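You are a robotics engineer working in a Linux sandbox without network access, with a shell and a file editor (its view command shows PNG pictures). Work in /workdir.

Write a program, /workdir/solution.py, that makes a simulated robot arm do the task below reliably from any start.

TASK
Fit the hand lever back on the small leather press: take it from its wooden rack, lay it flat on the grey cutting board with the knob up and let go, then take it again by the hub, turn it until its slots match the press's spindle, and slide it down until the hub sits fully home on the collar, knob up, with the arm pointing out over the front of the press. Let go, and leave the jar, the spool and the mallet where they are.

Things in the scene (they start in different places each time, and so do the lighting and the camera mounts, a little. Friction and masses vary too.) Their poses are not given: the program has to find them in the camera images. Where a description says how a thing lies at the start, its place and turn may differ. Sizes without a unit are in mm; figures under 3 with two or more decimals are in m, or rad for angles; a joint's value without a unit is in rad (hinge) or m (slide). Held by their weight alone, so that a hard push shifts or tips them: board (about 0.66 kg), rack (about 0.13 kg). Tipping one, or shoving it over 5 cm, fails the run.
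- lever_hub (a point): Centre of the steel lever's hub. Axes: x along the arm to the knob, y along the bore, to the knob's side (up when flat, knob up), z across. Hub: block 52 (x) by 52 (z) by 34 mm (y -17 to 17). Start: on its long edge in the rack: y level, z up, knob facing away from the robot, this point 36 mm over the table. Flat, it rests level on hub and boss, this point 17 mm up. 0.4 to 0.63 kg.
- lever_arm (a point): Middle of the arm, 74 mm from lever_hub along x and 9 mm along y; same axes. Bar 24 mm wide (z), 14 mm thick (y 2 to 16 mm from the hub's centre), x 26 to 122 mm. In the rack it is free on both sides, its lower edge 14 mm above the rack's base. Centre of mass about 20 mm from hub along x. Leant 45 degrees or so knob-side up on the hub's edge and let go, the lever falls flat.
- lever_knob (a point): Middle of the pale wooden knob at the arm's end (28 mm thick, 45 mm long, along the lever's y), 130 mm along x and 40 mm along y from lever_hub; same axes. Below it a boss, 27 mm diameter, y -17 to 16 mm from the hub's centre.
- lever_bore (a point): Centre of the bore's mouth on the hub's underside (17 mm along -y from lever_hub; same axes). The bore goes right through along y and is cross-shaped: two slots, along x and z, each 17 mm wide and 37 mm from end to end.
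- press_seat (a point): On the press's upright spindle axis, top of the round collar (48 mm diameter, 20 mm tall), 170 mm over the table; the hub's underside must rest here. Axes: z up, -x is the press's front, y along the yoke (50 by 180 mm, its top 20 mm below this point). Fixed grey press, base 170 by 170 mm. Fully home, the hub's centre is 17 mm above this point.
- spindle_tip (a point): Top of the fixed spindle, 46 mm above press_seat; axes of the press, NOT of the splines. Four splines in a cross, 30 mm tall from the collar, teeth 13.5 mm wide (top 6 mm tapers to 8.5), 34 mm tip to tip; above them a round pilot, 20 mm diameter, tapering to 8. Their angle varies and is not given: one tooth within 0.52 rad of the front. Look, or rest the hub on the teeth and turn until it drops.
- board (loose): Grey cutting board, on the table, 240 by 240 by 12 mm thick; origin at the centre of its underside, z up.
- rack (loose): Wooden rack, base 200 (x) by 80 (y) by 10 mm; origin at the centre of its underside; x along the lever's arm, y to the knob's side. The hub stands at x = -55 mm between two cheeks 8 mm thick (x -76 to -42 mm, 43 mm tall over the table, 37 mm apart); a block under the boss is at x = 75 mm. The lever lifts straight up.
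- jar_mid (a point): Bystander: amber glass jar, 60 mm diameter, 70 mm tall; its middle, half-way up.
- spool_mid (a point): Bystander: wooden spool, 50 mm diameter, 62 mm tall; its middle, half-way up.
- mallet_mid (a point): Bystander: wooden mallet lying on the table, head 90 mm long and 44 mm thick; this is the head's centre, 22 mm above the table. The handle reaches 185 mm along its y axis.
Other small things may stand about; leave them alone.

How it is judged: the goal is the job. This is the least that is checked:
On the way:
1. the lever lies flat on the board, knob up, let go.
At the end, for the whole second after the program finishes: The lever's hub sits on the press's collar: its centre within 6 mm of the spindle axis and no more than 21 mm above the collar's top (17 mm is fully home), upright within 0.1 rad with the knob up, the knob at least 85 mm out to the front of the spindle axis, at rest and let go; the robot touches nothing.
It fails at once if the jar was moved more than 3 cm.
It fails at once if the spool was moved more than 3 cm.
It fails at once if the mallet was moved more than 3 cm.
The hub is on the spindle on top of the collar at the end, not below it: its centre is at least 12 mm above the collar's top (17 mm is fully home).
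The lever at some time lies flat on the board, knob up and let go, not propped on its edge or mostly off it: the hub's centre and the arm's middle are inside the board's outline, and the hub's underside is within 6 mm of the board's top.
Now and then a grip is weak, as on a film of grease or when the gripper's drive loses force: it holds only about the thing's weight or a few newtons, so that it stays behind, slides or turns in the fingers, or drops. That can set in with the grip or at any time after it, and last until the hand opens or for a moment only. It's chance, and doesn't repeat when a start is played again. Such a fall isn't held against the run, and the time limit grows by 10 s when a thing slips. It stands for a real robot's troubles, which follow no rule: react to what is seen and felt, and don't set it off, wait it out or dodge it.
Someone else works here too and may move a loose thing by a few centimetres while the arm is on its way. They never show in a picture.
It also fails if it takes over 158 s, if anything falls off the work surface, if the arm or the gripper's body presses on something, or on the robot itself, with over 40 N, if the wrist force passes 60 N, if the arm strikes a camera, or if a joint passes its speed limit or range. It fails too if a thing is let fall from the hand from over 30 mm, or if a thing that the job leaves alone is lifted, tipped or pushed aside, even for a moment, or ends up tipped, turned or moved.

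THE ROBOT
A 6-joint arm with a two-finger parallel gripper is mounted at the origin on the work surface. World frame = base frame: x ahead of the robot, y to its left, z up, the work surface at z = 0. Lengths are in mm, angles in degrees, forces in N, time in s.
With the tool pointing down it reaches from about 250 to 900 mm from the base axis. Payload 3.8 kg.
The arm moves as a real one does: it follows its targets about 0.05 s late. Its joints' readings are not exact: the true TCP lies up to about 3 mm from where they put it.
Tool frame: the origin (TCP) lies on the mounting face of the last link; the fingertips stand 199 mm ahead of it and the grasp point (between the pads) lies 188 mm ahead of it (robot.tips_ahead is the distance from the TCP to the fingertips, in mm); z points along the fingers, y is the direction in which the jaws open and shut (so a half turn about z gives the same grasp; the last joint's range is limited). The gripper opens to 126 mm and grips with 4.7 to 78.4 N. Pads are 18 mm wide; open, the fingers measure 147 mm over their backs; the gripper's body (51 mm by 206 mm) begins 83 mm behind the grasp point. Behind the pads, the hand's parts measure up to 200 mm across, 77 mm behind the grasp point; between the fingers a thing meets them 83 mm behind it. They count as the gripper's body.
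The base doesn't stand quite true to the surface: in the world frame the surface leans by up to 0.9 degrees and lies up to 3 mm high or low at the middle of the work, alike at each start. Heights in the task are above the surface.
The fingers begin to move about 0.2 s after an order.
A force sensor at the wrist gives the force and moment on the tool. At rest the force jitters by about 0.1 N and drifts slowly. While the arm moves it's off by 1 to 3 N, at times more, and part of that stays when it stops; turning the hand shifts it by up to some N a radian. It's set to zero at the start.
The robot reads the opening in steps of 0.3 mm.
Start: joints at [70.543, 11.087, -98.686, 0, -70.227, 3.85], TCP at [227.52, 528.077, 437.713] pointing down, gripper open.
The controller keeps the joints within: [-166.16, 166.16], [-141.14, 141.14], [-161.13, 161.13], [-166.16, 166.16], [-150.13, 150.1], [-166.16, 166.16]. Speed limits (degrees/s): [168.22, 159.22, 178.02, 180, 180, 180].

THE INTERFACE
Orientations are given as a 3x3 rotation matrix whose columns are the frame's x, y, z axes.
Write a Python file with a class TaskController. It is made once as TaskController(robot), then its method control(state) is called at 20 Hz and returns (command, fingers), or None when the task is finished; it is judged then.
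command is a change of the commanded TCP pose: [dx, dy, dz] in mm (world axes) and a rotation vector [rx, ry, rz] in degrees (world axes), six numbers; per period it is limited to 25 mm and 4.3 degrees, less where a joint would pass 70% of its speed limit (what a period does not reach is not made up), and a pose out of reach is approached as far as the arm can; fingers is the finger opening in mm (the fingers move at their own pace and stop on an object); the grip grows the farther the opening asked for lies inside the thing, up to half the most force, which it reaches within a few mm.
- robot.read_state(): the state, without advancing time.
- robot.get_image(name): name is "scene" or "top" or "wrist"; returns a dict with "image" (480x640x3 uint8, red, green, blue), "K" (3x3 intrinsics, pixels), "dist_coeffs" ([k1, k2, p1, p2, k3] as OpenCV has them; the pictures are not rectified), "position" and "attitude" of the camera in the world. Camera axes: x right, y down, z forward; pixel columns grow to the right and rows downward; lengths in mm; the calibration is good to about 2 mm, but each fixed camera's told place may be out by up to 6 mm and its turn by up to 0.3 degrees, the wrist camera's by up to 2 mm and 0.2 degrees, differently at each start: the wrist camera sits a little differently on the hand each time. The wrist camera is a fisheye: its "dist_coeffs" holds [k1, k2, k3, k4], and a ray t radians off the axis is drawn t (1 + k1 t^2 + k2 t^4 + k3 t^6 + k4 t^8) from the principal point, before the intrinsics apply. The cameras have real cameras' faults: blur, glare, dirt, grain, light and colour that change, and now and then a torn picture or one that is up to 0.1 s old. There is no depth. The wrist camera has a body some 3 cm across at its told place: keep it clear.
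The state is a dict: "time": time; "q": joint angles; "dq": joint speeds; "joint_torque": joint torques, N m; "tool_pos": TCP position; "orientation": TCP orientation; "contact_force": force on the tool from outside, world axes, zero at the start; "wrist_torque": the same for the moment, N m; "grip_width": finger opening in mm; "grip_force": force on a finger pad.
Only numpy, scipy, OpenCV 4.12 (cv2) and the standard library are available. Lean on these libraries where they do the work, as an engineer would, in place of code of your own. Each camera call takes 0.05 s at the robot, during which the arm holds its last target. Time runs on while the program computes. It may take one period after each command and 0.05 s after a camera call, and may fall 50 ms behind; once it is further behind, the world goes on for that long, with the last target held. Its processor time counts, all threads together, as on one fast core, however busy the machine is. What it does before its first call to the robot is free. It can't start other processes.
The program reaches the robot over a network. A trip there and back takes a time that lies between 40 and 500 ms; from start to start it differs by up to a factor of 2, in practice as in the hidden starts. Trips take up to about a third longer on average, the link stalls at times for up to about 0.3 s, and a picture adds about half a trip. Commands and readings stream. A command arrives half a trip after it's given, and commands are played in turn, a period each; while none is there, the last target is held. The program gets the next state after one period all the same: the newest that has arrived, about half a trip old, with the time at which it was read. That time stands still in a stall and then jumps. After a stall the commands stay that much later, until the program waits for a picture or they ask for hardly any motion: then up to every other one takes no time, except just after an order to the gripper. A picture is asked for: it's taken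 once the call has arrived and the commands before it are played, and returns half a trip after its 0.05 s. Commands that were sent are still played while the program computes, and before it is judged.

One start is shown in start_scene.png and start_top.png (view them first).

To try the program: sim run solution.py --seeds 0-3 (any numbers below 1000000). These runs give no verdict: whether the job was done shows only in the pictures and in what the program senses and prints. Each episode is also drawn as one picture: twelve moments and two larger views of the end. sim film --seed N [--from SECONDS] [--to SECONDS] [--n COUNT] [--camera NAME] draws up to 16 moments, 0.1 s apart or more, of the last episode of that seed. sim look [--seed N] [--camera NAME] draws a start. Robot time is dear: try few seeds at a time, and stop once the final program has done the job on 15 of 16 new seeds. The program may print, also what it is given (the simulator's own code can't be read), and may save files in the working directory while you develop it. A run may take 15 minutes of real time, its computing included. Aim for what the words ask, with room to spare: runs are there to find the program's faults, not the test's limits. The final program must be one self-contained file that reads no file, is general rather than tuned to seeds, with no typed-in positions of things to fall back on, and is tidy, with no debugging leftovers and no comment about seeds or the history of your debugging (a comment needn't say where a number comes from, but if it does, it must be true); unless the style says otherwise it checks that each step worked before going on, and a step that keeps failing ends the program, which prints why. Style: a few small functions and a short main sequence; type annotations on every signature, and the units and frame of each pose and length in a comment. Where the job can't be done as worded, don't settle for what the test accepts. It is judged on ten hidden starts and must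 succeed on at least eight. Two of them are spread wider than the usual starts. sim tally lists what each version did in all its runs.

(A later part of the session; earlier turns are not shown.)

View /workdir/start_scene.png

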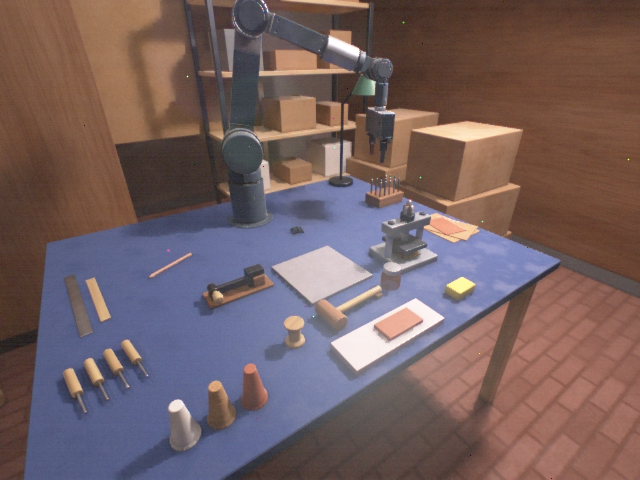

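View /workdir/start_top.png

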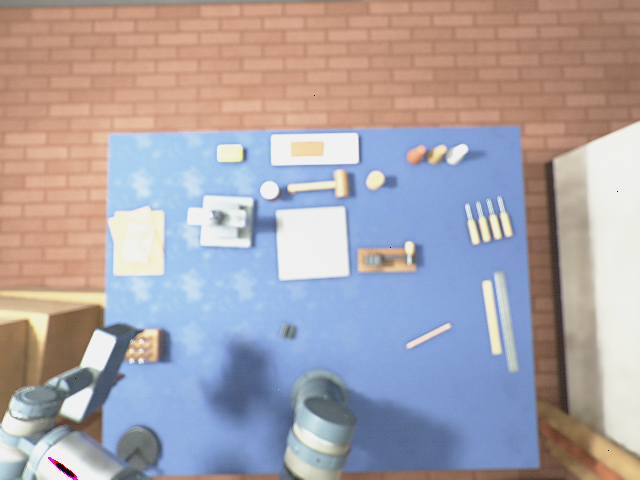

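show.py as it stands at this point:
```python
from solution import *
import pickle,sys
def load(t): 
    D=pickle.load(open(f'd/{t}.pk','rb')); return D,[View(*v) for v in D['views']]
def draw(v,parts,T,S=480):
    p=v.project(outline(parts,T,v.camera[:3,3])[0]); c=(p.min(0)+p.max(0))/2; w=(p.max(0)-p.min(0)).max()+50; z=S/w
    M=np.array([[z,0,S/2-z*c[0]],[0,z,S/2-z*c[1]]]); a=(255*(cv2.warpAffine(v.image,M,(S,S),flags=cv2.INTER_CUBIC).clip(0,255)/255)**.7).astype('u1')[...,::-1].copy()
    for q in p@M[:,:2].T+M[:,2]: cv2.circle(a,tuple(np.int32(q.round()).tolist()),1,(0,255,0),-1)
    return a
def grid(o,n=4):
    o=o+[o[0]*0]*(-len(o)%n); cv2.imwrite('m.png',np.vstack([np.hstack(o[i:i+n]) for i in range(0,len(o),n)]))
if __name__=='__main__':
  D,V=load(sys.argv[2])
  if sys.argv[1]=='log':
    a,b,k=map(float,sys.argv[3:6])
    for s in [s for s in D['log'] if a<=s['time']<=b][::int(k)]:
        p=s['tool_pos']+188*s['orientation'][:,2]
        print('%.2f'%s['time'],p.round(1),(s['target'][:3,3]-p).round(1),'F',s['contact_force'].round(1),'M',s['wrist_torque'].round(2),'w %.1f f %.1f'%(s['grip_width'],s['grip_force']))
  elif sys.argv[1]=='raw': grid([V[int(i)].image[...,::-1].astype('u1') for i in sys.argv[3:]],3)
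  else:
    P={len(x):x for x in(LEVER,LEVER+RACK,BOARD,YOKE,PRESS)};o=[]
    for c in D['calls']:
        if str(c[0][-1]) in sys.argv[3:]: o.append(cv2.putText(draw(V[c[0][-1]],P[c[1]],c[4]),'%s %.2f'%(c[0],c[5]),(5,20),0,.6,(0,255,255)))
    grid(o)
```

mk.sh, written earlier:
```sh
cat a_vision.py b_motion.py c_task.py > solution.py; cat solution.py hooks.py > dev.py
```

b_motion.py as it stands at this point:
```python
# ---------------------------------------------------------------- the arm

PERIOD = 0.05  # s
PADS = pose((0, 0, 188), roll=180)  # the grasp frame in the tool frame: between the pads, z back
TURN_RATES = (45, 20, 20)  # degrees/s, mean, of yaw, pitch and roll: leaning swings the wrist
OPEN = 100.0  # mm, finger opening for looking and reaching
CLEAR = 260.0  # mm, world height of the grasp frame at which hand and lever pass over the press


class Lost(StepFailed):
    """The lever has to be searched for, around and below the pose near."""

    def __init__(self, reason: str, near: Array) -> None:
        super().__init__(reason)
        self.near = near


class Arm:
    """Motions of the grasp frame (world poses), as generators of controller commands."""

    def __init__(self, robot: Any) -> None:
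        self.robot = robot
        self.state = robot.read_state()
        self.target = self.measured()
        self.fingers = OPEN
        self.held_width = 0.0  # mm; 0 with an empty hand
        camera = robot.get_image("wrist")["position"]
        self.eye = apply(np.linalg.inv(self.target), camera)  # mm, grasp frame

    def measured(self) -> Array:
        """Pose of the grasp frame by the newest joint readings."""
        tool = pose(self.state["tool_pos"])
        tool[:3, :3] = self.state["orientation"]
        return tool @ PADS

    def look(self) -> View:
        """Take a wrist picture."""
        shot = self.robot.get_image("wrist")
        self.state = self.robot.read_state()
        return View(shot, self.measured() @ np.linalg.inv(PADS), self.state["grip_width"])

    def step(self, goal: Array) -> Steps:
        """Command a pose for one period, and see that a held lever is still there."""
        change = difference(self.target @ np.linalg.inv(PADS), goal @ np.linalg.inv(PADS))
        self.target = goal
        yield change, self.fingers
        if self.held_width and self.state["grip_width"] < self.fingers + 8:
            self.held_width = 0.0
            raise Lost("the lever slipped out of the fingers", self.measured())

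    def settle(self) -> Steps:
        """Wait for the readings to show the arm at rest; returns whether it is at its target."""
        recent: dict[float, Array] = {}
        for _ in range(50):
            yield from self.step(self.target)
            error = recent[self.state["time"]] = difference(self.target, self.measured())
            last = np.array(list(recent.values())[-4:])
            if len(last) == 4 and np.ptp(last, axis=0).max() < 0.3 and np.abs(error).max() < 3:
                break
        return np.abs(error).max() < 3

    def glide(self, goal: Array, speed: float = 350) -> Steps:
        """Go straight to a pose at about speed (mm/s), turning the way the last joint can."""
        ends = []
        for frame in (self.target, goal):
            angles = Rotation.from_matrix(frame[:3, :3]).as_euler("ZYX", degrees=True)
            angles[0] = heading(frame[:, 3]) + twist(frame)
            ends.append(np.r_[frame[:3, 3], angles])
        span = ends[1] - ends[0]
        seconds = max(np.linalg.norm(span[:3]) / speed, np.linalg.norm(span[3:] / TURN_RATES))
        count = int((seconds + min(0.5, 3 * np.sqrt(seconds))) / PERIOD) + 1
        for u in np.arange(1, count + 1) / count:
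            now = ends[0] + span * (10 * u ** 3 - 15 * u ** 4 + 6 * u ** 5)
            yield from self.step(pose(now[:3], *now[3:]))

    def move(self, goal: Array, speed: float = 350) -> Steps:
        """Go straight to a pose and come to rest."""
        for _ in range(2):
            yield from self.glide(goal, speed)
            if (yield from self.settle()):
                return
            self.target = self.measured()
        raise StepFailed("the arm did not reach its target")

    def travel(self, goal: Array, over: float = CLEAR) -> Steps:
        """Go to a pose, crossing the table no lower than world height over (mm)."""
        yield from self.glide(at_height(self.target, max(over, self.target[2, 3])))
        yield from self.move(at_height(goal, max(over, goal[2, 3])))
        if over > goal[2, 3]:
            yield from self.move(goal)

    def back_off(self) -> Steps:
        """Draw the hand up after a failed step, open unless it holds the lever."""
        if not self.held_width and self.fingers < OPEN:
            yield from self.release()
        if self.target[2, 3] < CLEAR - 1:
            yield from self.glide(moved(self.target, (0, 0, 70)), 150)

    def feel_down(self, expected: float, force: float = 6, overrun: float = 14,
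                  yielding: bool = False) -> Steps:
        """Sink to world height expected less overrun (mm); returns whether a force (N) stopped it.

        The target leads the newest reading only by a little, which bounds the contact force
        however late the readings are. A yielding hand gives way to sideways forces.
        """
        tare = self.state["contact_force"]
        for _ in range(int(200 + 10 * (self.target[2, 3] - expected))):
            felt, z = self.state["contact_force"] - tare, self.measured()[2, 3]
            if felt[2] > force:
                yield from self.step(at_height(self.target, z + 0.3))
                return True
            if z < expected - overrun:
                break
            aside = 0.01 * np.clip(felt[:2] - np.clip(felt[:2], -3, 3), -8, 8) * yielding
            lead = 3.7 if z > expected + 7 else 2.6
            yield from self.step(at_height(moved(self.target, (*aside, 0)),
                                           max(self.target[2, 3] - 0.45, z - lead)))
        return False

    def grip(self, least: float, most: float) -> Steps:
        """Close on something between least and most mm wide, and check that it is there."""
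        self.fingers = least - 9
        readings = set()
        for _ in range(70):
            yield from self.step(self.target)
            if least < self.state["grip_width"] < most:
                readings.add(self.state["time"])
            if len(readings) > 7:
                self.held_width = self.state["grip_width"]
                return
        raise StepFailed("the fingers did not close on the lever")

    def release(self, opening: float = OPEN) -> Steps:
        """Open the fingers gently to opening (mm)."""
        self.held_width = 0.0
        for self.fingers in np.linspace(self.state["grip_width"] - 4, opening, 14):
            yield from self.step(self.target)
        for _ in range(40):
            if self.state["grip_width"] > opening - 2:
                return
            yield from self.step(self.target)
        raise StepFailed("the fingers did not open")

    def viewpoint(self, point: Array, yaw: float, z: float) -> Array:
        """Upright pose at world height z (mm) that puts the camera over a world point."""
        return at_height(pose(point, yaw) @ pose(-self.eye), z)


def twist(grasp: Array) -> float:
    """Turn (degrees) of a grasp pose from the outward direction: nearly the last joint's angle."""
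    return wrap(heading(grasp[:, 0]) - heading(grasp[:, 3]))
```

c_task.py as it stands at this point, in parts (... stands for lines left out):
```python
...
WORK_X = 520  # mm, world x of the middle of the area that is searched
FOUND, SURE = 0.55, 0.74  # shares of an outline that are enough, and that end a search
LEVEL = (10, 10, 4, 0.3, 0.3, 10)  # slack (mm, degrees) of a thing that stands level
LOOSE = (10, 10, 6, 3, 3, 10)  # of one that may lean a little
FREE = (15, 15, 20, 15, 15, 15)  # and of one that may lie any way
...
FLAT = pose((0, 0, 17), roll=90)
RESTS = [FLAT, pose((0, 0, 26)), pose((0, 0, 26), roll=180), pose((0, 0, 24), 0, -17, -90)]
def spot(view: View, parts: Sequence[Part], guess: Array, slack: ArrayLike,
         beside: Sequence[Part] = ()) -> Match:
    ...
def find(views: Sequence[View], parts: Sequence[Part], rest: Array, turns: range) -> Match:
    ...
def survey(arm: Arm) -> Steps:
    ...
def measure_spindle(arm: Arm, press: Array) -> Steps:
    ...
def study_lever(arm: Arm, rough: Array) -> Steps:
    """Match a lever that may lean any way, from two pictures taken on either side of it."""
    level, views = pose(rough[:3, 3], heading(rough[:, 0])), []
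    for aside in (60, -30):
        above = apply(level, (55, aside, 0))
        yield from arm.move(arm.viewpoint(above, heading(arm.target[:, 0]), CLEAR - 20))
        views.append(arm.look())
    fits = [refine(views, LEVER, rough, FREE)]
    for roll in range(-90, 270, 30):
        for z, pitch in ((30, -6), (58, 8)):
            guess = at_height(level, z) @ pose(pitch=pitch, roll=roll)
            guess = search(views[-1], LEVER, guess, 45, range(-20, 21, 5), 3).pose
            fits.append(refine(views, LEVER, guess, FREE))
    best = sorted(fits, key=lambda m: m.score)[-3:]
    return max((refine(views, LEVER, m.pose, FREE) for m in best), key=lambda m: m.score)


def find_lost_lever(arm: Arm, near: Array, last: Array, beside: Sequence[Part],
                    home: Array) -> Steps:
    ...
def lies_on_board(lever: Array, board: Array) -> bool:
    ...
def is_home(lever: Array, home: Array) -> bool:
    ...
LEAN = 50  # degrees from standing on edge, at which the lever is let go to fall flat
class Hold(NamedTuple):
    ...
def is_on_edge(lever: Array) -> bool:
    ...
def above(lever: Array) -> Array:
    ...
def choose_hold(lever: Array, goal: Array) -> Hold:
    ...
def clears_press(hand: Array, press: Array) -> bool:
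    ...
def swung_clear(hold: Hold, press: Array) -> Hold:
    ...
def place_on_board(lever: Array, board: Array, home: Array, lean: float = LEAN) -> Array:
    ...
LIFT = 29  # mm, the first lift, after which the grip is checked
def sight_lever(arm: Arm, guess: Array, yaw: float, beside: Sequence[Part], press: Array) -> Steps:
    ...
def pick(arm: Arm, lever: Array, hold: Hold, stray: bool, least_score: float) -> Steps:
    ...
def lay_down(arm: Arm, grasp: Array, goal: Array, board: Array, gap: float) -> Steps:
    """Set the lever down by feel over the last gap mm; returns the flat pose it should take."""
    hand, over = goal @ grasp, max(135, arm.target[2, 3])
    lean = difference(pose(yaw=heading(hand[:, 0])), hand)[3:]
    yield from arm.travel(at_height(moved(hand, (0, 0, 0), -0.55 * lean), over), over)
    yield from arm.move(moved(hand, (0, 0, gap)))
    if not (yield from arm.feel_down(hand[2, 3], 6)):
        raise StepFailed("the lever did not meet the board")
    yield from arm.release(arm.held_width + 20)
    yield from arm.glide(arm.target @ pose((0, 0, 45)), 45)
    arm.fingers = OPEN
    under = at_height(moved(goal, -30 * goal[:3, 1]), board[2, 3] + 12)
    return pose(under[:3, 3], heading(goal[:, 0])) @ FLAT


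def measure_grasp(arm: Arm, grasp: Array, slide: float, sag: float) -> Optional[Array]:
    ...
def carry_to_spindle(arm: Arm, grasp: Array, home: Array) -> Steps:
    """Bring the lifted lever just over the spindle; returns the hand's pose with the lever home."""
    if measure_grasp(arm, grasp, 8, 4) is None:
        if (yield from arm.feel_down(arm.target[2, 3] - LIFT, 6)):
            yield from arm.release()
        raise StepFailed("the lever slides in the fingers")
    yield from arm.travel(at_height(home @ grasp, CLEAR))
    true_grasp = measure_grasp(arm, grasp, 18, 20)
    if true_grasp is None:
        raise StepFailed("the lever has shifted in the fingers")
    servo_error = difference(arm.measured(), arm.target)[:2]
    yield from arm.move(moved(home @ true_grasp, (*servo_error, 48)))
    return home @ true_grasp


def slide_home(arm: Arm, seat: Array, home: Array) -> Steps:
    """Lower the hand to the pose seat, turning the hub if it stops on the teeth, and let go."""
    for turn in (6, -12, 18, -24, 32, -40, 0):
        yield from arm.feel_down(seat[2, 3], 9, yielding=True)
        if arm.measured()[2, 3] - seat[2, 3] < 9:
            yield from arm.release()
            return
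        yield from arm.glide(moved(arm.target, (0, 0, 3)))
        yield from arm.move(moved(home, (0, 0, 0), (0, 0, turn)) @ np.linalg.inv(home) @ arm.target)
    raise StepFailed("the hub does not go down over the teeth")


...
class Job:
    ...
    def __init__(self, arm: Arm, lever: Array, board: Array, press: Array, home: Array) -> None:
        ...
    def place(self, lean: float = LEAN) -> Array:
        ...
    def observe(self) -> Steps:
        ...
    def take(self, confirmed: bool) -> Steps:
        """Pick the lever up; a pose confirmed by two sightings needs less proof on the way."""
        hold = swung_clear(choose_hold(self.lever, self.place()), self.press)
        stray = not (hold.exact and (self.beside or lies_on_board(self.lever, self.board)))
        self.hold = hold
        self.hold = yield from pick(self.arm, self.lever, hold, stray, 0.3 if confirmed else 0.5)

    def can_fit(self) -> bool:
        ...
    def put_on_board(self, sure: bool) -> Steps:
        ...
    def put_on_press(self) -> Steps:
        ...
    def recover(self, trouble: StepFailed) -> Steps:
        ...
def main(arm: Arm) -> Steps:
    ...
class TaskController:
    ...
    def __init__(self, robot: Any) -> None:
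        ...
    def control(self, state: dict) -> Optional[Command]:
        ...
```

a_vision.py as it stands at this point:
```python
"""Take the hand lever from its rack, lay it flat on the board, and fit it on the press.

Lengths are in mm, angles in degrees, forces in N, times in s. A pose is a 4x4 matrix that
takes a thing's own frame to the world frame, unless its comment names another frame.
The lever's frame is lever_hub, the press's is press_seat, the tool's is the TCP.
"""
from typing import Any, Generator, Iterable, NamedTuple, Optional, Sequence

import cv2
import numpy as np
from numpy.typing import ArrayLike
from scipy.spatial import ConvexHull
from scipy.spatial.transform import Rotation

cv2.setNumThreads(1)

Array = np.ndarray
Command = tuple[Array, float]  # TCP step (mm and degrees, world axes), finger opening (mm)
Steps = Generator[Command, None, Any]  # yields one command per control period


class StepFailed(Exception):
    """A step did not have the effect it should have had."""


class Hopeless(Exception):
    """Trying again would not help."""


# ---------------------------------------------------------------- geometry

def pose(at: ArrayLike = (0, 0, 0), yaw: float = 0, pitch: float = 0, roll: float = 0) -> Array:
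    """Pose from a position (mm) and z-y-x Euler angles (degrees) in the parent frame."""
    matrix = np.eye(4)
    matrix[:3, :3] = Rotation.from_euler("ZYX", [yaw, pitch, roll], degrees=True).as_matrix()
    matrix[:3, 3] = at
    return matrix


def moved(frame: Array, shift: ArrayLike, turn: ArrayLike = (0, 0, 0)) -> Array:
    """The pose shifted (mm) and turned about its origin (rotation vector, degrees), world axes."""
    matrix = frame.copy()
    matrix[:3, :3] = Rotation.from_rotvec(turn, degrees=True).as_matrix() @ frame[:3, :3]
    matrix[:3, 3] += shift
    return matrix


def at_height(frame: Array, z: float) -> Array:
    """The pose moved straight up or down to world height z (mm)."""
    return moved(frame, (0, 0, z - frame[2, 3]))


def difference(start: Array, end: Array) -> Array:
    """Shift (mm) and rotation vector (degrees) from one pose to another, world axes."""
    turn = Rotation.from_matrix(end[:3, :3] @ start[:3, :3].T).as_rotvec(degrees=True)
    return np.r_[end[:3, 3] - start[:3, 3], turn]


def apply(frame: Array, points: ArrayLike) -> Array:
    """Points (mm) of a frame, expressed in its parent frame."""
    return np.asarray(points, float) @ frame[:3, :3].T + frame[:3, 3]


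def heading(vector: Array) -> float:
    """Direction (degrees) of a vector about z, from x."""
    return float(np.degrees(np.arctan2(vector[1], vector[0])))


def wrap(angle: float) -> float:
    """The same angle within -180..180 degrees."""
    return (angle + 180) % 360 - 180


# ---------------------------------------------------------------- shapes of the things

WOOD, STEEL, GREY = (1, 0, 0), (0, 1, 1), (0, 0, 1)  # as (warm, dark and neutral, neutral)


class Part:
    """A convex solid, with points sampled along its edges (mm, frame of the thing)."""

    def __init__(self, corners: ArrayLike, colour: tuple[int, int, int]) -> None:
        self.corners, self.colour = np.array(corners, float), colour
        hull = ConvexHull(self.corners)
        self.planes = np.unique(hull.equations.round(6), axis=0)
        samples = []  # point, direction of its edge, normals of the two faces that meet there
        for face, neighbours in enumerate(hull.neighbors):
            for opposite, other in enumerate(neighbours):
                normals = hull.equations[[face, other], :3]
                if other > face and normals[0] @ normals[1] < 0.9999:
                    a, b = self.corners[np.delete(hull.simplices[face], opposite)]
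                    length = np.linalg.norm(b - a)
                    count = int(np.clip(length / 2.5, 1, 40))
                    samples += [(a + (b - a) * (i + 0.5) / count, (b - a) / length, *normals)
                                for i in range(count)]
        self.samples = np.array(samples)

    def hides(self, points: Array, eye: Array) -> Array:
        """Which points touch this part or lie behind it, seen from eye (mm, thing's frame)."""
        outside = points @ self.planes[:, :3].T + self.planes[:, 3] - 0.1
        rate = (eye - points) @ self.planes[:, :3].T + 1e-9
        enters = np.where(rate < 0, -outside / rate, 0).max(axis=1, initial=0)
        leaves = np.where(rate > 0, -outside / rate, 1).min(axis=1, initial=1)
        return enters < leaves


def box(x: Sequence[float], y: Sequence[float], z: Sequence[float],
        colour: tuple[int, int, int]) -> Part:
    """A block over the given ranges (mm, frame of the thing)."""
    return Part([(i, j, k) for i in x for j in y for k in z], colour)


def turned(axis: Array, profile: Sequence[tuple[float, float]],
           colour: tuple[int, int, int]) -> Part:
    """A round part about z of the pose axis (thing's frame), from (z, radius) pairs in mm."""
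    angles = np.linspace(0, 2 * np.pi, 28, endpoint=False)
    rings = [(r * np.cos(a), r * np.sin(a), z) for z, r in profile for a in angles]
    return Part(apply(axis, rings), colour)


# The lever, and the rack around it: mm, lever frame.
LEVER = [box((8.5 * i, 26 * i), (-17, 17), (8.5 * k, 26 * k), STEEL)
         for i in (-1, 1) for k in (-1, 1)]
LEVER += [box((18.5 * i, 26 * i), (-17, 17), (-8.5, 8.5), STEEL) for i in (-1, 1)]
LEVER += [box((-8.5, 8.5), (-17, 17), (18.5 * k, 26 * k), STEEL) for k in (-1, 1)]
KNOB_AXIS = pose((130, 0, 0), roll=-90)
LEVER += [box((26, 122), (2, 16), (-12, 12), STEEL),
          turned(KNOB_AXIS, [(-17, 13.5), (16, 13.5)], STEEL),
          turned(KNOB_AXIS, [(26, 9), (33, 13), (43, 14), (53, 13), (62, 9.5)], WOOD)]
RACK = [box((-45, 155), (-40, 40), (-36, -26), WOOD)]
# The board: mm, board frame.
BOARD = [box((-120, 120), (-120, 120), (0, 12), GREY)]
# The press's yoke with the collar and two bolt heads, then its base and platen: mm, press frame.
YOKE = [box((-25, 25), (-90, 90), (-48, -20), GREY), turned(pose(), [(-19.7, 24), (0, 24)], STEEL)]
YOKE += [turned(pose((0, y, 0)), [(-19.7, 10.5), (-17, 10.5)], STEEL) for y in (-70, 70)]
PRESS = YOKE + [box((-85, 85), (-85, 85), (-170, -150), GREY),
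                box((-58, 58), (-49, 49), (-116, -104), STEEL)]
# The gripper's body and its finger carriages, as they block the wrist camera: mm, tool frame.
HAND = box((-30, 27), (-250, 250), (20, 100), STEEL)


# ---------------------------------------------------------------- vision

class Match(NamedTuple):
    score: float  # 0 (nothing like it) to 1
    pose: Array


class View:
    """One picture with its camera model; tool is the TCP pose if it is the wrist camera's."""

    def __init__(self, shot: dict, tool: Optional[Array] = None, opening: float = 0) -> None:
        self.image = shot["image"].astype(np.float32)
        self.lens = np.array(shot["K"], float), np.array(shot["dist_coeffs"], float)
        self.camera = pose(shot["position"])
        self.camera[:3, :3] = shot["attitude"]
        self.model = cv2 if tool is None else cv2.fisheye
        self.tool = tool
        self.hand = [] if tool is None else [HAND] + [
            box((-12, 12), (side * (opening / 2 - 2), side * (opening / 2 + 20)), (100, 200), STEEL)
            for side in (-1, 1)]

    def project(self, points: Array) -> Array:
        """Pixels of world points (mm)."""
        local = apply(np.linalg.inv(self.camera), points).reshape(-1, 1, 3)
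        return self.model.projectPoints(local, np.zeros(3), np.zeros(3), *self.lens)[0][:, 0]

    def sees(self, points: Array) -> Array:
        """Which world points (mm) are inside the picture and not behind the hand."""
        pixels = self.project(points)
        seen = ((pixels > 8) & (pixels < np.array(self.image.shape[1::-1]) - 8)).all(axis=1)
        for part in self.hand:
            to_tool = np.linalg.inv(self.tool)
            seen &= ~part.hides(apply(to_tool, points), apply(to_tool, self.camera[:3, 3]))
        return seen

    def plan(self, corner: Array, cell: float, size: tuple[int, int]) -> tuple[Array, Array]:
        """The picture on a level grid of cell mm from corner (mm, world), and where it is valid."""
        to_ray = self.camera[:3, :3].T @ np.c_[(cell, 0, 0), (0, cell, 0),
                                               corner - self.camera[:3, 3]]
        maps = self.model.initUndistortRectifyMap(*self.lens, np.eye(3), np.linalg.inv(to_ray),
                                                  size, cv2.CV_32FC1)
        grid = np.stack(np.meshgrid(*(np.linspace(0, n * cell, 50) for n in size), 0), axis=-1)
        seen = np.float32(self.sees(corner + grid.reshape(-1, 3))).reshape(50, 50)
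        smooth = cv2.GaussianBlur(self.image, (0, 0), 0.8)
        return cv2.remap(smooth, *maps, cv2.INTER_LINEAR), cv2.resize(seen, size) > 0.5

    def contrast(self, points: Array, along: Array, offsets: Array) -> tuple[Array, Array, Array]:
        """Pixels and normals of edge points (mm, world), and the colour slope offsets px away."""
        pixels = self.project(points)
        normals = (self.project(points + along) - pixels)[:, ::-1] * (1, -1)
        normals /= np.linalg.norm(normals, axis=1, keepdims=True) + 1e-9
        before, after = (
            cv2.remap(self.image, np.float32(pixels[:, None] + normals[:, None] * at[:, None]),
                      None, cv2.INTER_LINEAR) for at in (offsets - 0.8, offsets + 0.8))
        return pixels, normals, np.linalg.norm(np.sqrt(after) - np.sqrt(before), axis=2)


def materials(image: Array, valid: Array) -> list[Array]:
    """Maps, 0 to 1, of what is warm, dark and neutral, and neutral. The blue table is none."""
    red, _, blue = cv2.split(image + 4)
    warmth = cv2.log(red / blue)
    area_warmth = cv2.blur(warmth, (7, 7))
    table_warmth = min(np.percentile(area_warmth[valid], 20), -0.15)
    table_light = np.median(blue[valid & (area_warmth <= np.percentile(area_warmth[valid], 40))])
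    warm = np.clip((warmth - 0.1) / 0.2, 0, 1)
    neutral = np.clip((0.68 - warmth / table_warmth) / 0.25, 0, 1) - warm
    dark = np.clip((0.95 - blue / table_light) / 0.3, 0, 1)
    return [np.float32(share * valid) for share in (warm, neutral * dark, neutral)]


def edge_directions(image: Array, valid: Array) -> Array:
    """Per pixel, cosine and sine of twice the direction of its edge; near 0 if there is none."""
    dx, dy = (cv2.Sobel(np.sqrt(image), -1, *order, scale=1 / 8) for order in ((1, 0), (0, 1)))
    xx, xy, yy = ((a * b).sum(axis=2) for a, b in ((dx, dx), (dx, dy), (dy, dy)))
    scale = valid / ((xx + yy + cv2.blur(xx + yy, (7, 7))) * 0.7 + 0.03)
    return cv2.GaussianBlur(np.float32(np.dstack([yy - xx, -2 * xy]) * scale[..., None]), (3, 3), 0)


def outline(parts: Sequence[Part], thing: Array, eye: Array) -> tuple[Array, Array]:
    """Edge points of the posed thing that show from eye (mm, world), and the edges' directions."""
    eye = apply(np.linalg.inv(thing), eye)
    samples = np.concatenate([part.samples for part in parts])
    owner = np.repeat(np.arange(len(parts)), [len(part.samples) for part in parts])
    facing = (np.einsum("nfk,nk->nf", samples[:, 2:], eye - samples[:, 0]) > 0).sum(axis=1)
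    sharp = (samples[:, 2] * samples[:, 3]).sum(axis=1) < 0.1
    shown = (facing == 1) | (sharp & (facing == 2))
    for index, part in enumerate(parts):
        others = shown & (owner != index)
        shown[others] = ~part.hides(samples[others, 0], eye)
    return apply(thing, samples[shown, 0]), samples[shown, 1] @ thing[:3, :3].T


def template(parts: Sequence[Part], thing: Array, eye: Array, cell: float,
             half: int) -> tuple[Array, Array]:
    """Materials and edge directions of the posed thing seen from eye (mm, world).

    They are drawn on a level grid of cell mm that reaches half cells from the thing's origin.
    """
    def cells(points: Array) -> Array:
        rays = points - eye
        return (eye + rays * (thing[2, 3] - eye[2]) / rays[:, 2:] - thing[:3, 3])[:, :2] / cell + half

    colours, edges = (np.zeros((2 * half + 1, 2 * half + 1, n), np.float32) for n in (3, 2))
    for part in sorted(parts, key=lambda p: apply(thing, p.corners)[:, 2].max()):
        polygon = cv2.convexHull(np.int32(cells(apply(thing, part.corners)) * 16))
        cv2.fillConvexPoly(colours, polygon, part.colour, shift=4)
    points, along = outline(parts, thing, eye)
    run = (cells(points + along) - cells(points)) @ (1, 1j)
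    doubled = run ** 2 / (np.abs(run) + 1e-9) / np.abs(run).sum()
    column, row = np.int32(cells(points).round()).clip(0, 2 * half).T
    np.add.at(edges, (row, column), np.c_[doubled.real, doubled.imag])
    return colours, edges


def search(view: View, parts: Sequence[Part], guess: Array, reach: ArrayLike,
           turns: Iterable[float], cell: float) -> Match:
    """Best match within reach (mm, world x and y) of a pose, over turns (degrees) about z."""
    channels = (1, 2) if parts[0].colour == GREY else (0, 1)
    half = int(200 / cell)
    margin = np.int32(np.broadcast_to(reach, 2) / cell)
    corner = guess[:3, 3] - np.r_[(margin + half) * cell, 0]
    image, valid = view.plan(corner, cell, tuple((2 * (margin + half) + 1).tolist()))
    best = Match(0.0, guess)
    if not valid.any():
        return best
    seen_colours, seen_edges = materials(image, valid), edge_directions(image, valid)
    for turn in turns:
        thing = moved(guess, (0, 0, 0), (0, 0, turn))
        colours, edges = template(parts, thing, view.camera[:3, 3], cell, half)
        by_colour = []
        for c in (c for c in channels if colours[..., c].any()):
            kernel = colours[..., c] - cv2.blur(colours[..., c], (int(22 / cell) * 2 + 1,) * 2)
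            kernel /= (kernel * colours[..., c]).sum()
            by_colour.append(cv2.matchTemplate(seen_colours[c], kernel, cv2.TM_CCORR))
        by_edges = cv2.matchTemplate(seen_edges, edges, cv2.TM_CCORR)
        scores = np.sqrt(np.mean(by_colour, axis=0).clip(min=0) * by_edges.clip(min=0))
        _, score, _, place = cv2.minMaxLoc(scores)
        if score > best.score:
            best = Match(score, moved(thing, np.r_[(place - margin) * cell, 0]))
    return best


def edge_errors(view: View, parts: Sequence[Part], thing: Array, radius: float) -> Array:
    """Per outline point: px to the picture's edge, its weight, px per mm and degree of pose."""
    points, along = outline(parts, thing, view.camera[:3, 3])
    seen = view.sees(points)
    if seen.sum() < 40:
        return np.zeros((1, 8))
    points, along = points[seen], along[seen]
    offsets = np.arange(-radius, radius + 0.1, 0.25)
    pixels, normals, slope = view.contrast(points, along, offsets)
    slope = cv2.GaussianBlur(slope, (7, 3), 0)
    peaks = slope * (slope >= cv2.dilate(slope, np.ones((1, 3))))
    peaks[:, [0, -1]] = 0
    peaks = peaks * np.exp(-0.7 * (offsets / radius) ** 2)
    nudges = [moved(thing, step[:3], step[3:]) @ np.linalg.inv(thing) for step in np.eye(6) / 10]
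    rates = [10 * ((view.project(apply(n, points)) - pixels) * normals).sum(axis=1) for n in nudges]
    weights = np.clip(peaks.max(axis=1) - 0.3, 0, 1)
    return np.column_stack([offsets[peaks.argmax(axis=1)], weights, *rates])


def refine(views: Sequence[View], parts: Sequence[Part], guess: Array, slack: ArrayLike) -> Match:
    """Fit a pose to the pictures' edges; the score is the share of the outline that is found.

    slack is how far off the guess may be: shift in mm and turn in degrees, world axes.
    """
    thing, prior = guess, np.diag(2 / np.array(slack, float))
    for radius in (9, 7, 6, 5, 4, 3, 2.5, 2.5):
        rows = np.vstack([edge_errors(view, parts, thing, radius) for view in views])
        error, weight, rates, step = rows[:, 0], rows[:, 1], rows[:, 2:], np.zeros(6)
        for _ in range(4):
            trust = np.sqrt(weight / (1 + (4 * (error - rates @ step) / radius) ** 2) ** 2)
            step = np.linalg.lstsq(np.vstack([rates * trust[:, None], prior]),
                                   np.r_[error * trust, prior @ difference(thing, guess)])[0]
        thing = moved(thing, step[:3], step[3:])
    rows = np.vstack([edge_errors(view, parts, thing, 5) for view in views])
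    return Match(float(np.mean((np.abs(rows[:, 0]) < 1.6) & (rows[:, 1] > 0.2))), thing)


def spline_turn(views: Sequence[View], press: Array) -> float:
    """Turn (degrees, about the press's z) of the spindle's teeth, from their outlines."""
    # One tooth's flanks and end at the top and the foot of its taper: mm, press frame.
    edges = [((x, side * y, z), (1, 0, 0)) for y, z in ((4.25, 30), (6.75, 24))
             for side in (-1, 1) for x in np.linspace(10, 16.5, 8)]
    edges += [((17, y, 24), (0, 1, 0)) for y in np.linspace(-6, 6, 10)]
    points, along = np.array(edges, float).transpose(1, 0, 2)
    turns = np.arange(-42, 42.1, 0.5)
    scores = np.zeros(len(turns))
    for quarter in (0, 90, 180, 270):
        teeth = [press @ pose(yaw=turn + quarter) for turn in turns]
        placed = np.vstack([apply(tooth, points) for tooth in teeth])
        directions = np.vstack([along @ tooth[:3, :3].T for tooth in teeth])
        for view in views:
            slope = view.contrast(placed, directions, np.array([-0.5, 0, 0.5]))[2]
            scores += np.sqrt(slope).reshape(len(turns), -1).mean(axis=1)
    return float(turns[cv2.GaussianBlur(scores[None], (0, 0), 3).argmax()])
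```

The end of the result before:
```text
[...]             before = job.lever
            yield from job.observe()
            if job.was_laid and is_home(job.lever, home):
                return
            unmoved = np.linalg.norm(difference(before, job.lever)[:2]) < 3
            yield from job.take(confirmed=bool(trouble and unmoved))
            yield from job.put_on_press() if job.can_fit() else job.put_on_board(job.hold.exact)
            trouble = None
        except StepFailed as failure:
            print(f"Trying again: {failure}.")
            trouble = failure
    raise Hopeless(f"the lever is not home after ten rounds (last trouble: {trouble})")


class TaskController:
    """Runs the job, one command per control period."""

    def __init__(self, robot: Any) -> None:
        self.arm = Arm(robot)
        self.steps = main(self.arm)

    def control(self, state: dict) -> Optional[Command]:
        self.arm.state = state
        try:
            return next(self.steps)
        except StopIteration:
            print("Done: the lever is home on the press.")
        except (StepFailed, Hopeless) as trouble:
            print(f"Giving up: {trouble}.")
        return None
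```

```bash
cd /workdir; python3 - <<'E'
from show import *
D,V=load('7101')
for a,b in((94.6,96.1),(144.9,146.3)):
  for s in D['log']:
    if a<s['time']<b:
        p=s['tool_pos']+188*s['orientation'][:,2]
        print('%.2f z %.2f lead %.1f Fz %.1f cmd %.1f w %.1f f %.1f'%(s['time'],p[2],s['target'][2,3]-p[2],s['contact_force'][2],s['fingers'],s['grip_width'],s['grip_force']),s['joint_torque'][1:3].round(1))
  print()
import glob
for t in [g[2:6] for g in sorted(glob.glob('d/*.txt'))]:
    D,V=load(t);L=[s for s in D['log'] if 360<s['tool_pos'][2]<390 and s['grip_force']>1 and abs(s['dq']).max()<8]
    if L: print(t,round(max(s['contact_force'][2] for s in L)),np.linalg.norm(L[-1]['tool_pos'][:2]).round(),end=' | ')
E
```

```text
94.65 z 34.69 lead -2.5 Fz -0.7 cmd 40.0 w 51.7 f 39.2 [-3.8  7.9]
94.70 z 34.69 lead -2.6 Fz -0.6 cmd 40.0 w 51.7 f 39.2 [-3.8  7.6]
94.73 z 34.69 lead -2.6 Fz -0.5 cmd 40.0 w 51.7 f 39.2 [-3.9  7.4]
94.78 z 34.69 lead -2.6 Fz -0.7 cmd 40.0 w 51.7 f 39.2 [-3.2  7.1]
94.83 z 34.69 lead -2.6 Fz -0.6 cmd 40.0 w 51.7 f 39.2 [-2.9  6.9]
94.90 z 34.69 lead -2.6 Fz -0.7 cmd 40.0 w 51.7 f 39.2 [-1.4  6.4]
94.95 z 34.69 lead -2.6 Fz -0.5 cmd 40.0 w 51.7 f 39.2 [3.  5.9]
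94.99 z 34.66 lead -2.6 Fz 3.3 cmd 40.0 w 51.7 f 39.2 [5.8 5.3]
95.05 z 34.55 lead 0.4 Fz 25.2 cmd 40.0 w 51.7 f 39.2 [7.  4.5]
95.10 z 34.47 lead 0.5 Fz 42.8 cmd 47.7 w 51.7 f 39.3 [12.1  4.2]
95.13 z 34.43 lead 0.5 Fz 44.8 cmd 49.6 w 51.7 f 39.3 [14.4  4. ]
95.18 z 34.38 lead 0.6 Fz 48.7 cmd 51.4 w 51.7 f 39.3 [14.8  3.9]
95.26 z 34.34 lead 0.6 Fz 48.5 cmd 53.3 w 51.7 f 39.3 [14.3  3.9]
95.30 z 34.34 lead 0.6 Fz 48.4 cmd 55.1 w 51.7 f 39.3 [14.   3.9]
95.35 z 34.34 lead 0.6 Fz 48.6 cmd 56.9 w 51.7 f 39.3 [13.9  3.9]
95.40 z 34.34 lead 0.6 Fz 48.5 cmd 58.8 w 51.7 f 39.3 [13.9  3.9]
95.45 z 34.34 lead 0.6 Fz 48.4 cmd 60.6 w 51.7 f 39.3 [13.9  3.9]
95.50 z 34.34 lead 0.6 Fz 48.4 cmd 62.5 w 51.7 f 39.3 [13.9  3.9]
95.56 z 34.34 lead 0.6 Fz 48.4 cmd 64.3 w 51.7 f 39.3 [-37.2   6.7]
95.61 z 34.36 lead 0.6 Fz 44.9 cmd 66.2 w 51.7 f 39.3 [-28.4   6.6]
95.66 z 34.36 lead 0.6 Fz 45.1 cmd 68.0 w 51.7 f 39.3 [-21.9   6.3]
95.70 z 34.36 lead 0.6 Fz 45.2 cmd 69.9 w 51.7 f 39.3 [-20.6   6.3]
95.73 z 34.36 lead 0.6 Fz 45.0 cmd 71.7 w 51.7 f 39.3 [-20.3   6.2]
95.78 z 34.36 lead 0.6 Fz 45.2 cmd 71.7 w 51.7 f 39.3 [-20.2   6.2]
95.84 z 34.36 lead 0.6 Fz 45.1 cmd 71.7 w 51.7 f 39.3 [-20.2   6.2]
95.91 z 34.23 lead 0.7 Fz 7.8 cmd 71.7 w 52.0 f 6.0 [-20.2   6.2]
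95.95 z 33.86 lead 1.1 Fz -0.7 cmd 71.7 w 52.6 f 0.0 [-20.2   8.5]
96.00 z 33.77 lead 1.2 Fz -1.3 cmd 71.7 w 54.2 f 0.0 [-21.4   7.4]
96.03 z 33.87 lead 1.1 Fz 0.2 cmd 71.7 w 55.7 f 0.0 [-23.9   7.3]
96.07 z 33.79 lead 1.2 Fz -0.7 cmd 71.7 w 56.9 f 0.0 [-26.3   7.3]

144.91 z 33.35 lead -2.2 Fz -0.5 cmd 40.0 w 51.7 f 39.2 [-4.8  7. ]
144.96 z 33.18 lead -2.4 Fz -0.6 cmd 40.0 w 51.7 f 39.2 [-3.3  6.8]
145.03 z 33.18 lead -2.6 Fz -0.4 cmd 40.0 w 51.7 f 39.2 [0.1 6.4]
145.09 z 33.18 lead -2.6 Fz -0.3 cmd 40.0 w 51.7 f 39.2 [6.3 6.1]
145.14 z 33.04 lead -2.5 Fz 7.6 cmd 40.0 w 51.7 f 39.2 [3.5 5.8]
145.19 z 32.96 lead 0.4 Fz 22.0 cmd 40.0 w 51.7 f 39.2 [3.4 5.8]
145.22 z 32.93 lead 0.4 Fz 24.2 cmd 47.7 w 51.7 f 39.2 [4.7 5.8]
145.24 z 32.93 lead 0.4 Fz 24.4 cmd 49.6 w 51.7 f 39.2 [5.8 5.7]
145.29 z 32.93 lead 0.4 Fz 24.6 cmd 51.4 w 51.7 f 39.2 [5.5 5.7]
145.40 z 32.93 lead 0.4 Fz 25.1 cmd 53.3 w 51.7 f 39.2 [14.8  5.1]
145.45 z 32.83 lead 0.5 Fz 36.8 cmd 55.1 w 51.7 f 39.2 [14.2  4.7]
145.50 z 32.65 lead 0.7 Fz 50.6 cmd 56.9 w 51.7 f 39.3 [15.2  4.4]
145.55 z 32.51 lead 0.8 Fz 54.4 cmd 58.8 w 51.7 f 39.3 [15.8  4.4]
145.60 z 32.47 lead 0.9 Fz 54.9 cmd 60.6 w 51.7 f 39.3 [16.1  4.4]
145.65 z 32.47 lead 0.9 Fz 55.2 cmd 62.5 w 51.7 f 39.3 [15.5  4.4]
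145.70 z 32.47 lead 0.9 Fz 55.1 cmd 64.3 w 51.7 f 39.3 [-33.9   7. ]
145.76 z 32.47 lead 0.9 Fz 55.1 cmd 66.2 w 51.7 f 39.3 [-24.1   6.8]
145.81 z 32.47 lead 0.9 Fz 55.1 cmd 68.0 w 51.7 f 39.3 [-19.2   6.6]
145.85 z 32.47 lead 0.9 Fz 55.1 cmd 69.9 w 51.7 f 39.3 [-18.3   6.6]
145.91 z 32.47 lead 0.9 Fz 55.1 cmd 71.7 w 51.7 f 39.3 [-18.    6.6]
145.96 z 32.47 lead 0.9 Fz 55.1 cmd 71.7 w 51.7 f 39.3 [-18.    6.6]
146.00 z 32.44 lead 0.9 Fz 46.0 cmd 71.7 w 51.7 f 32.8 [-18.    6.6]
146.05 z 32.32 lead 1.0 Fz 13.1 cmd 71.7 w 52.0 f 5.8 [-18.    6.6]
146.10 z 31.94 lead 1.4 Fz 0.2 cmd 71.7 w 53.2 f 0.0 [-18.    8.9]
146.16 z 31.86 lead 1.5 Fz -0.2 cmd 71.7 w 55.1 f 0.0 [-19.8   7.6]
146.21 z 31.81 lead 1.5 Fz -0.8 cmd 71.7 w 56.9 f 0.0 [-23.3   7.9]
146.24 z 31.89 lead 1.4 Fz 0.1 cmd 71.7 w 57.8 f 0.0 [-25.7   8.1]
146.29 z 31.86 lead 1.5 Fz -0.2 cmd 71.7 w 59.7 f 0.0 [-29.2   8.4]

0131 17 606.0 | 0141 16 704.0 | 0818 12 706.0 | 2862 8 628.0 | 2985 17 680.0 | 3082 9 615.0 | 3596 6 653.0 | 4953 13 553.0 | 5434 28 675.0 | 7431 9 670.0 | 7830 14 658.0 | 7954 11 674.0 | 8747 9 663.0 | 8803 13 556.0 | 9046 21 595.0 | 9324 9 573.0 |
```

```bash
cd /workdir; python3 - <<'E'
s=open('b_motion.py').read()
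a=s.index('        The target leads');b=s.index('    def grip(')
s=s[:a]+'''        The target leads the newest reading only by a little, which bounds the contact force
        however late the readings are. An upright hand meets things harder, most of all near the
        base: it leads less, and at the end eases its grip so that the lever can slide.
        A yielding hand gives way to sideways forces.
        """
        tare, upright = self.state["contact_force"], self.target[2, 2] > 0.9
        reach = np.linalg.norm(self.target[:2, 3])
        lead = np.clip(3.7 * (reach / 620) ** 1.5, 2.1, 3.9) if upright else 3.7  # mm
        for _ in range(int(250 + 12 * (self.target[2, 3] - expected))):
            felt, z = self.state["contact_force"] - tare, self.measured()[2, 3]
            if felt[2] > force:
                yield from self.step(at_height(self.target, z + 0.3))
                return True
            if z < expected - overrun:
                break
            if upright and self.held_width and z < expected + 18:
                self.fingers = self.held_width - 1.1
            aside = 0.01 * np.clip(felt[:2] - np.clip(felt[:2], -3, 3), -8, 8) * yielding
            lowest = z - lead * (1 if z > expected + 7 else 0.72)
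            yield from self.step(at_height(moved(self.target, (*aside, 0)),
                                           max(self.target[2, 3] - 0.45, lowest)))
        return False

'''+s[b:]
s=s.replace('''if self.held_width and self.state["grip_width"] < self.fingers + 8:''','''if self.held_width and self.state["grip_width"] < self.least_width:''')
s=s.replace("        self.fingers = least - 9\n","        self.least_width = least\n        self.squeeze()\n")
s=s.replace("0 with an empty hand\n","0 with an empty hand\n        self.least_width = 0.0  # mm; a held lever is gone if the fingers close further\n")
s=s.replace('''    def grip(''','''    def squeeze(self) -> None:
        """Order the firmest grip."""
        self.fingers = self.least_width - 9

    def grip(''')
s=s.replace('''        if not self.held_width and self.fingers < OPEN:
''','''        if self.held_width:
            self.squeeze()
        elif self.fingers < OPEN:
''')
open('b_motion.py','w').write(s)
s=open('c_task.py').read()
s=s.replace("(6, -12, 18, -24, 32, -40, 0):","(9, -18, 27, -36, 0):  # degrees, ever further to either side")
s=s.replace('''        yield from arm.glide(moved(arm.target, (0, 0, 3)))
''','''        arm.squeeze()
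        yield from arm.glide(at_height(arm.target, max(seat[2, 3] + 36, arm.target[2, 3] + 3)), 30)
''')
s=s.replace("feel_down(hand[2, 3], 6)","feel_down(hand[2, 3])").replace("- LIFT, 6)","- LIFT)").replace("        self.hold = hold\n","")
s=s.replace("        above = apply(level, (55, aside, 0))\n        yield from arm.move(arm.viewpoint(above,","        point = apply(level, (55, aside, 0))\n        yield from arm.move(arm.viewpoint(point,")
open('c_task.py','w').write(s)
s=open('a_vision.py').read()
s=s.replace("        return (eye + rays * (thing[2, 3] - eye[2]) / rays[:, 2:] - thing[:3, 3])[:, :2] / cell + half","        level = eye + rays * (thing[2, 3] - eye[2]) / rays[:, 2:]\n        return (level - thing[:3, 3])[:, :2] / cell + half")
open('a_vision.py','w').write(s)
E
sh mk.sh; cat dev.py - > wig.py <<'E'
_st=spline_turn
def spline_turn(v,p): return _st(v,p)+16
_mg=measure_grasp;_n=[]
def measure_grasp(*a):
    _n.append(1); return None if len(_n)==1 else _mg(*a)
E
sim run wig.py --seeds 44;  python3 - <<E
from show import *
D,V=load('7101')
for s in [s for s in D['log'] if s['time']>58 and s['grip_force']>0][::18]:
    p=s['tool_pos']+188*s['orientation'][:,2]
    print('%.1f'%s['time'],p.round(1),round(heading(s['orientation'][:,0]),1),s['contact_force'].round(1),round(s['grip_width'],1),round(s['grip_force'],1))
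E
```

```text
seed 44: stopped at 158.01 s: out of time (158.01 s, 3.42 s of it while the program computed)
  peaks (forces smoothed over 0.04 s; joint_speed as a share of its limit): {'wrist_N': 27.13, 'joint_speed': 0.5}
  printed:
    tag 7101
    78.9 Trying again: the lever slides in the fingers.
seed 44 drawn, picture: /workdir/pics/film_27_44.png
1 run
59.2 [439.  -26.7  33.5] 130.9 [ 0.4  5.2 -2. ] 55.4 5.8
60.1 [439.  -26.8  33.5] 130.9 [-1.6 -0.2  3. ] 51.7 39.2
61.0 [439.4 -27.   61.9] 130.8 [-2.2 -0.4 -4.3] 51.7 39.2
61.9 [439.1 -27.1  62.8] 130.9 [-1.7 -0.4 -5. ] 51.7 39.2
62.7 [439.  -26.7  61.5] 130.9 [-2.  -0.4 -5.4] 51.7 39.2
63.7 [440.2 -26.6  60.1] 130.9 [-1.9  0.1 -4.9] 51.7 39.2
64.5 [439.  -26.6  57.8] 130.9 [-1.7  0.1 -5.3] 51.7 39.2
65.5 [438.6 -26.6  56.1] 130.9 [-2.  -0.2 -4.8] 51.7 39.2
66.3 [439.  -26.6  54.1] 130.9 [-1.7  0.2 -4.8] 51.7 39.2
67.3 [439.  -26.6  51.4] 130.8 [-1.5 -0.2 -5.1] 51.7 39.2
68.2 [438.7 -26.6  49.8] 130.8 [-1.9 -0.4 -5.1] 51.7 39.2
69.1 [439.  -26.9  47.6] 130.9 [-2.3 -0.6 -5. ] 51.7 39.2
70.0 [439.1 -26.9  45.2] 130.9 [-2.2 -0.1 -5. ] 51.7 39.2
70.8 [438.7 -26.9  43.6] 130.9 [-2.  -0.2 -5.2] 51.7 39.2
71.7 [439.4 -26.8  41.8] 130.9 [-1.8 -0.2 -4.9] 51.7 39.2
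72.6 [438.9 -26.8  38.8] 130.9 [-2.  -0.6 -5.2] 51.7 39.2
73.6 [439.4 -26.8  38.3] 130.9 [-1.8 -0.3 -4.6] 51.7 39.2
74.4 [438.7 -26.5  37.2] 130.8 [-1.8 -0.4 -5.1] 51.7 39.2
75.4 [439.2 -26.5  35.8] 130.8 [-1.9 -0.3 -5.5] 51.7 39.2
76.3 [439.2 -26.4  34.6] 130.8 [-2.  -0.2 -4.9] 51.7 39.2
77.2 [438.6 -26.8  33.5] 130.9 [-1.9  0.7 -0.2] 51.7 39.2
78.1 [439.1 -26.8  33.5] 130.9 [-7.   0.8 26.7] 51.7 39.2
90.4 [437.8 -28.1  32.7] 130.8 [-1.9  0.6  4.2] 51.7 39.2
91.3 [436.1 -28.3  53.3] 130.8 [-2.2 -0.8 -4.6] 51.7 39.2
93.2 [438.3 -27.9  62.2] 130.8 [-2.2 -0.1 -5.2] 51.7 39.2
94.1 [437.8 -28.2 237.5] 130.8 [-1.6  0.7 -3.9] 51.7 39.2
95.0 [455.5  30.  262.2] 117.9 [-1.5 -2.6 -5.1] 51.7 39.2
95.9 [539.6 276.2 262.6] 68.0 [ 1.1  1.1 -5.4] 51.7 39.2
97.8 [555.1 323.8 260.9] 58.6 [ 0.1 -0.7 -5.3] 51.7 39.2
98.8 [555.3 324.3 235.1] 58.4 [ 0.9 -0.3 -6.6] 51.7 39.2
99.6 [556.7 322.3 233.7] 58.3 [ 0.1 -0.4 -5.7] 51.7 39.2
100.5 [556.9 322.4 231.3] 58.3 [-0.5 -1.  -4.7] 51.7 39.2
101.5 [556.5 322.6 226.8] 58.2 [ 0.6 -0.4 -5.2] 51.7 39.2
102.3 [556.5 322.6 223.3] 58.3 [-0.1 -0.5 -5.3] 51.7 39.2
103.2 [556.9 322.9 219.2] 58.2 [ 0.1 -0.5 -5.1] 51.7 39.2
104.1 [557.3 322.5 214.9] 58.3 [ 0.6 -3.2  7.9] 51.7 39.2
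105.0 [557.3 322.5 214.8] 58.3 [ 4.  -1.3  7.1] 51.7 39.2
106.0 [557.9 321.  218. ] 66.2 [ 1.4 -0.1 -0.4] 51.7 39.2
106.8 [559.3 321.3 221.7] 67.3 [-0.1 -0.5 -5.2] 51.7 39.2
107.8 [560.5 322.  221.2] 67.3 [ 0.  -0.5 -5. ] 51.7 39.2
108.6 [559.6 321.5 218.6] 67.3 [ 0.  -0.1 -5.3] 51.7 39.2
109.5 [560.1 321.8 217.5] 67.3 [ 1.  -0.2 10.9] 51.7 39.2
110.4 [559.5 321.4 217.6] 59.8 [-1.  -1.7  2.1] 51.7 39.2
111.3 [557.5 321.5 218. ] 49.3 [ 1.2  9.2 -3.1] 51.7 39.2
112.3 [557.5 321.5 217.9] 49.3 [ 1.1  9.3 -3.2] 51.7 39.2
113.2 [557.5 321.5 218. ] 49.3 [ 1.2  9.4 -3.2] 51.7 39.2
114.0 [556.  321.5 221.8] 49.1 [ 0.1  2.4 -5.5] 51.7 39.2
115.0 [551.  324.9 225.9] 49.2 [ 4.   0.1 -2.9] 51.7 39.2
115.8 [550.6 325.2 226.5] 49.2 [ 4.1 -0.1 -3.5] 51.7 39.2
116.8 [551.3 325.7 228. ] 49.2 [ 0.7 -0.6 -5. ] 51.7 39.2
117.7 [551.4 325.7 229.6] 49.2 [ 0.5 -0.5 -5.5] 51.7 39.2
118.5 [551.2 324.3 231. ] 49.2 [ 0.3 -1.  -5.2] 51.7 39.2
119.4 [551.8 324.4 232.9] 49.2 [ 0.5 -0.7 -5.2] 51.7 39.2
120.3 [552.  323.3 234.6] 49.2 [ 0.1 -1.1 -5.1] 51.7 39.2
121.2 [551.7 323.1 235.6] 49.2 [-0.  -0.9 -5.3] 51.7 39.2
122.1 [551.6 323.1 237.9] 49.2 [ 0.7 -0.7 -5.2] 51.7 39.2
123.0 [552.1 322.4 239.5] 49.2 [ 0.3 -0.7 -5.1] 51.7 39.2
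123.9 [551.7 322.2 241.1] 49.2 [ 0.2 -0.5 -5.5] 51.7 39.2
124.8 [551.6 322.5 242.6] 49.2 [ 0.3 -0.7 -5.3] 51.7 39.2
125.8 [551.4 321.6 244.2] 49.2 [ 0.5 -0.6 -5.6] 51.7 39.2
126.7 [551.4 321.6 246.7] 49.2 [ 0.5 -1.1 -5.5] 51.7 39.2
127.5 [551.5 321.3 248.8] 49.2 [ 0.2 -1.2 -5.4] 51.7 39.2
128.4 [552.  320.3 250.3] 49.2 [ 0.4 -1.  -5.4] 51.7 39.2
129.3 [551.9 320.3 252. ] 49.2 [ 0.4 -0.5 -5.7] 51.7 39.2
130.2 [551.8 319.9 253.5] 49.2 [ 0.5 -0.7 -4.9] 51.7 39.2
131.2 [551.4 319.1 255.3] 49.2 [-0.1 -1.1 -5.4] 51.7 39.2
132.1 [551.2 318.9 256.9] 49.2 [ 0.1 -0.9 -5.5] 51.7 39.2
132.9 [551.9 318.5 259.2] 49.1 [ 0.4 -0.8 -5.5] 51.7 39.2
133.9 [551.4 318.8 260.8] 49.2 [ 0.6 -0.9 -5.1] 51.7 39.2
134.7 [550.9 318.4 261.9] 49.2 [ 0.5 -0.9 -4.9] 51.7 39.2
135.6 [551.6 317.8 264. ] 49.1 [ 0.3 -1.1 -5.5] 51.7 39.2
136.5 [551.5 317.1 265.1] 49.2 [ 0.1 -0.9 -5.3] 51.7 39.2
137.4 [551.3 317.1 267.3] 49.2 [ 0.3 -0.5 -5.3] 51.7 39.2
138.3 [551.9 316.5 268.3] 49.2 [ 0.1 -0.8 -5.7] 51.7 39.2
139.3 [551.8 316.4 270.4] 49.2 [ 0.3 -1.2 -5.4] 51.7 39.2
140.2 [551.7 316.4 272. ] 49.2 [ 0.5 -0.9 -4.9] 51.7 39.2
141.1 [551.5 315.3 273.5] 49.2 [ 0.3 -0.9 -5.5] 51.7 39.2
142.0 [551.9 315.6 274.8] 49.2 [ 0.2 -0.7 -5.8] 51.7 39.2
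142.8 [551.9 314.7 276.9] 49.2 [ 0.4 -0.7 -5.6] 51.7 39.2
143.8 [551.6 315.1 278.4] 49.2 [ 0.3 -0.7 -4.9] 51.7 39.2
144.7 [551.5 315.  280.2] 49.2 [ 1.1 -0.3 -5.3] 51.7 39.2
145.6 [551.6 314.2 281.1] 49.1 [ 0.2 -0.9 -5.7] 51.7 39.2
146.5 [551.8 313.7 283.3] 49.2 [ 0.9 -0.7 -5.4] 51.7 39.2
147.4 [551.3 313.3 284.4] 49.2 [ 0.7 -0.8 -5.3] 51.7 39.2
148.3 [551.6 312.5 286.5] 49.2 [ 0.1 -0.8 -5.3] 51.7 39.2
149.2 [551.8 312.6 289.3] 49.2 [ 0.2 -0.8 -5.3] 51.7 39.2
150.1 [561.2 313.9 295.3] 72.2 [-0.6 -0.2 -5. ] 51.7 39.2
151.0 [564.3 311.6 289.8] 76.2 [-0.6 -0.1 -5.5] 51.7 39.2
151.9 [564.4 311.6 289.7] 76.2 [-0.5 -0.  -5.5] 51.7 39.2
152.8 [564.4 311.6 289.7] 76.2 [-0.5  0.1 -5.4] 51.7 39.2
153.7 [568.  309.1 284.5] 76.2 [-0.6 -0.2 -5.6] 51.7 39.2
```

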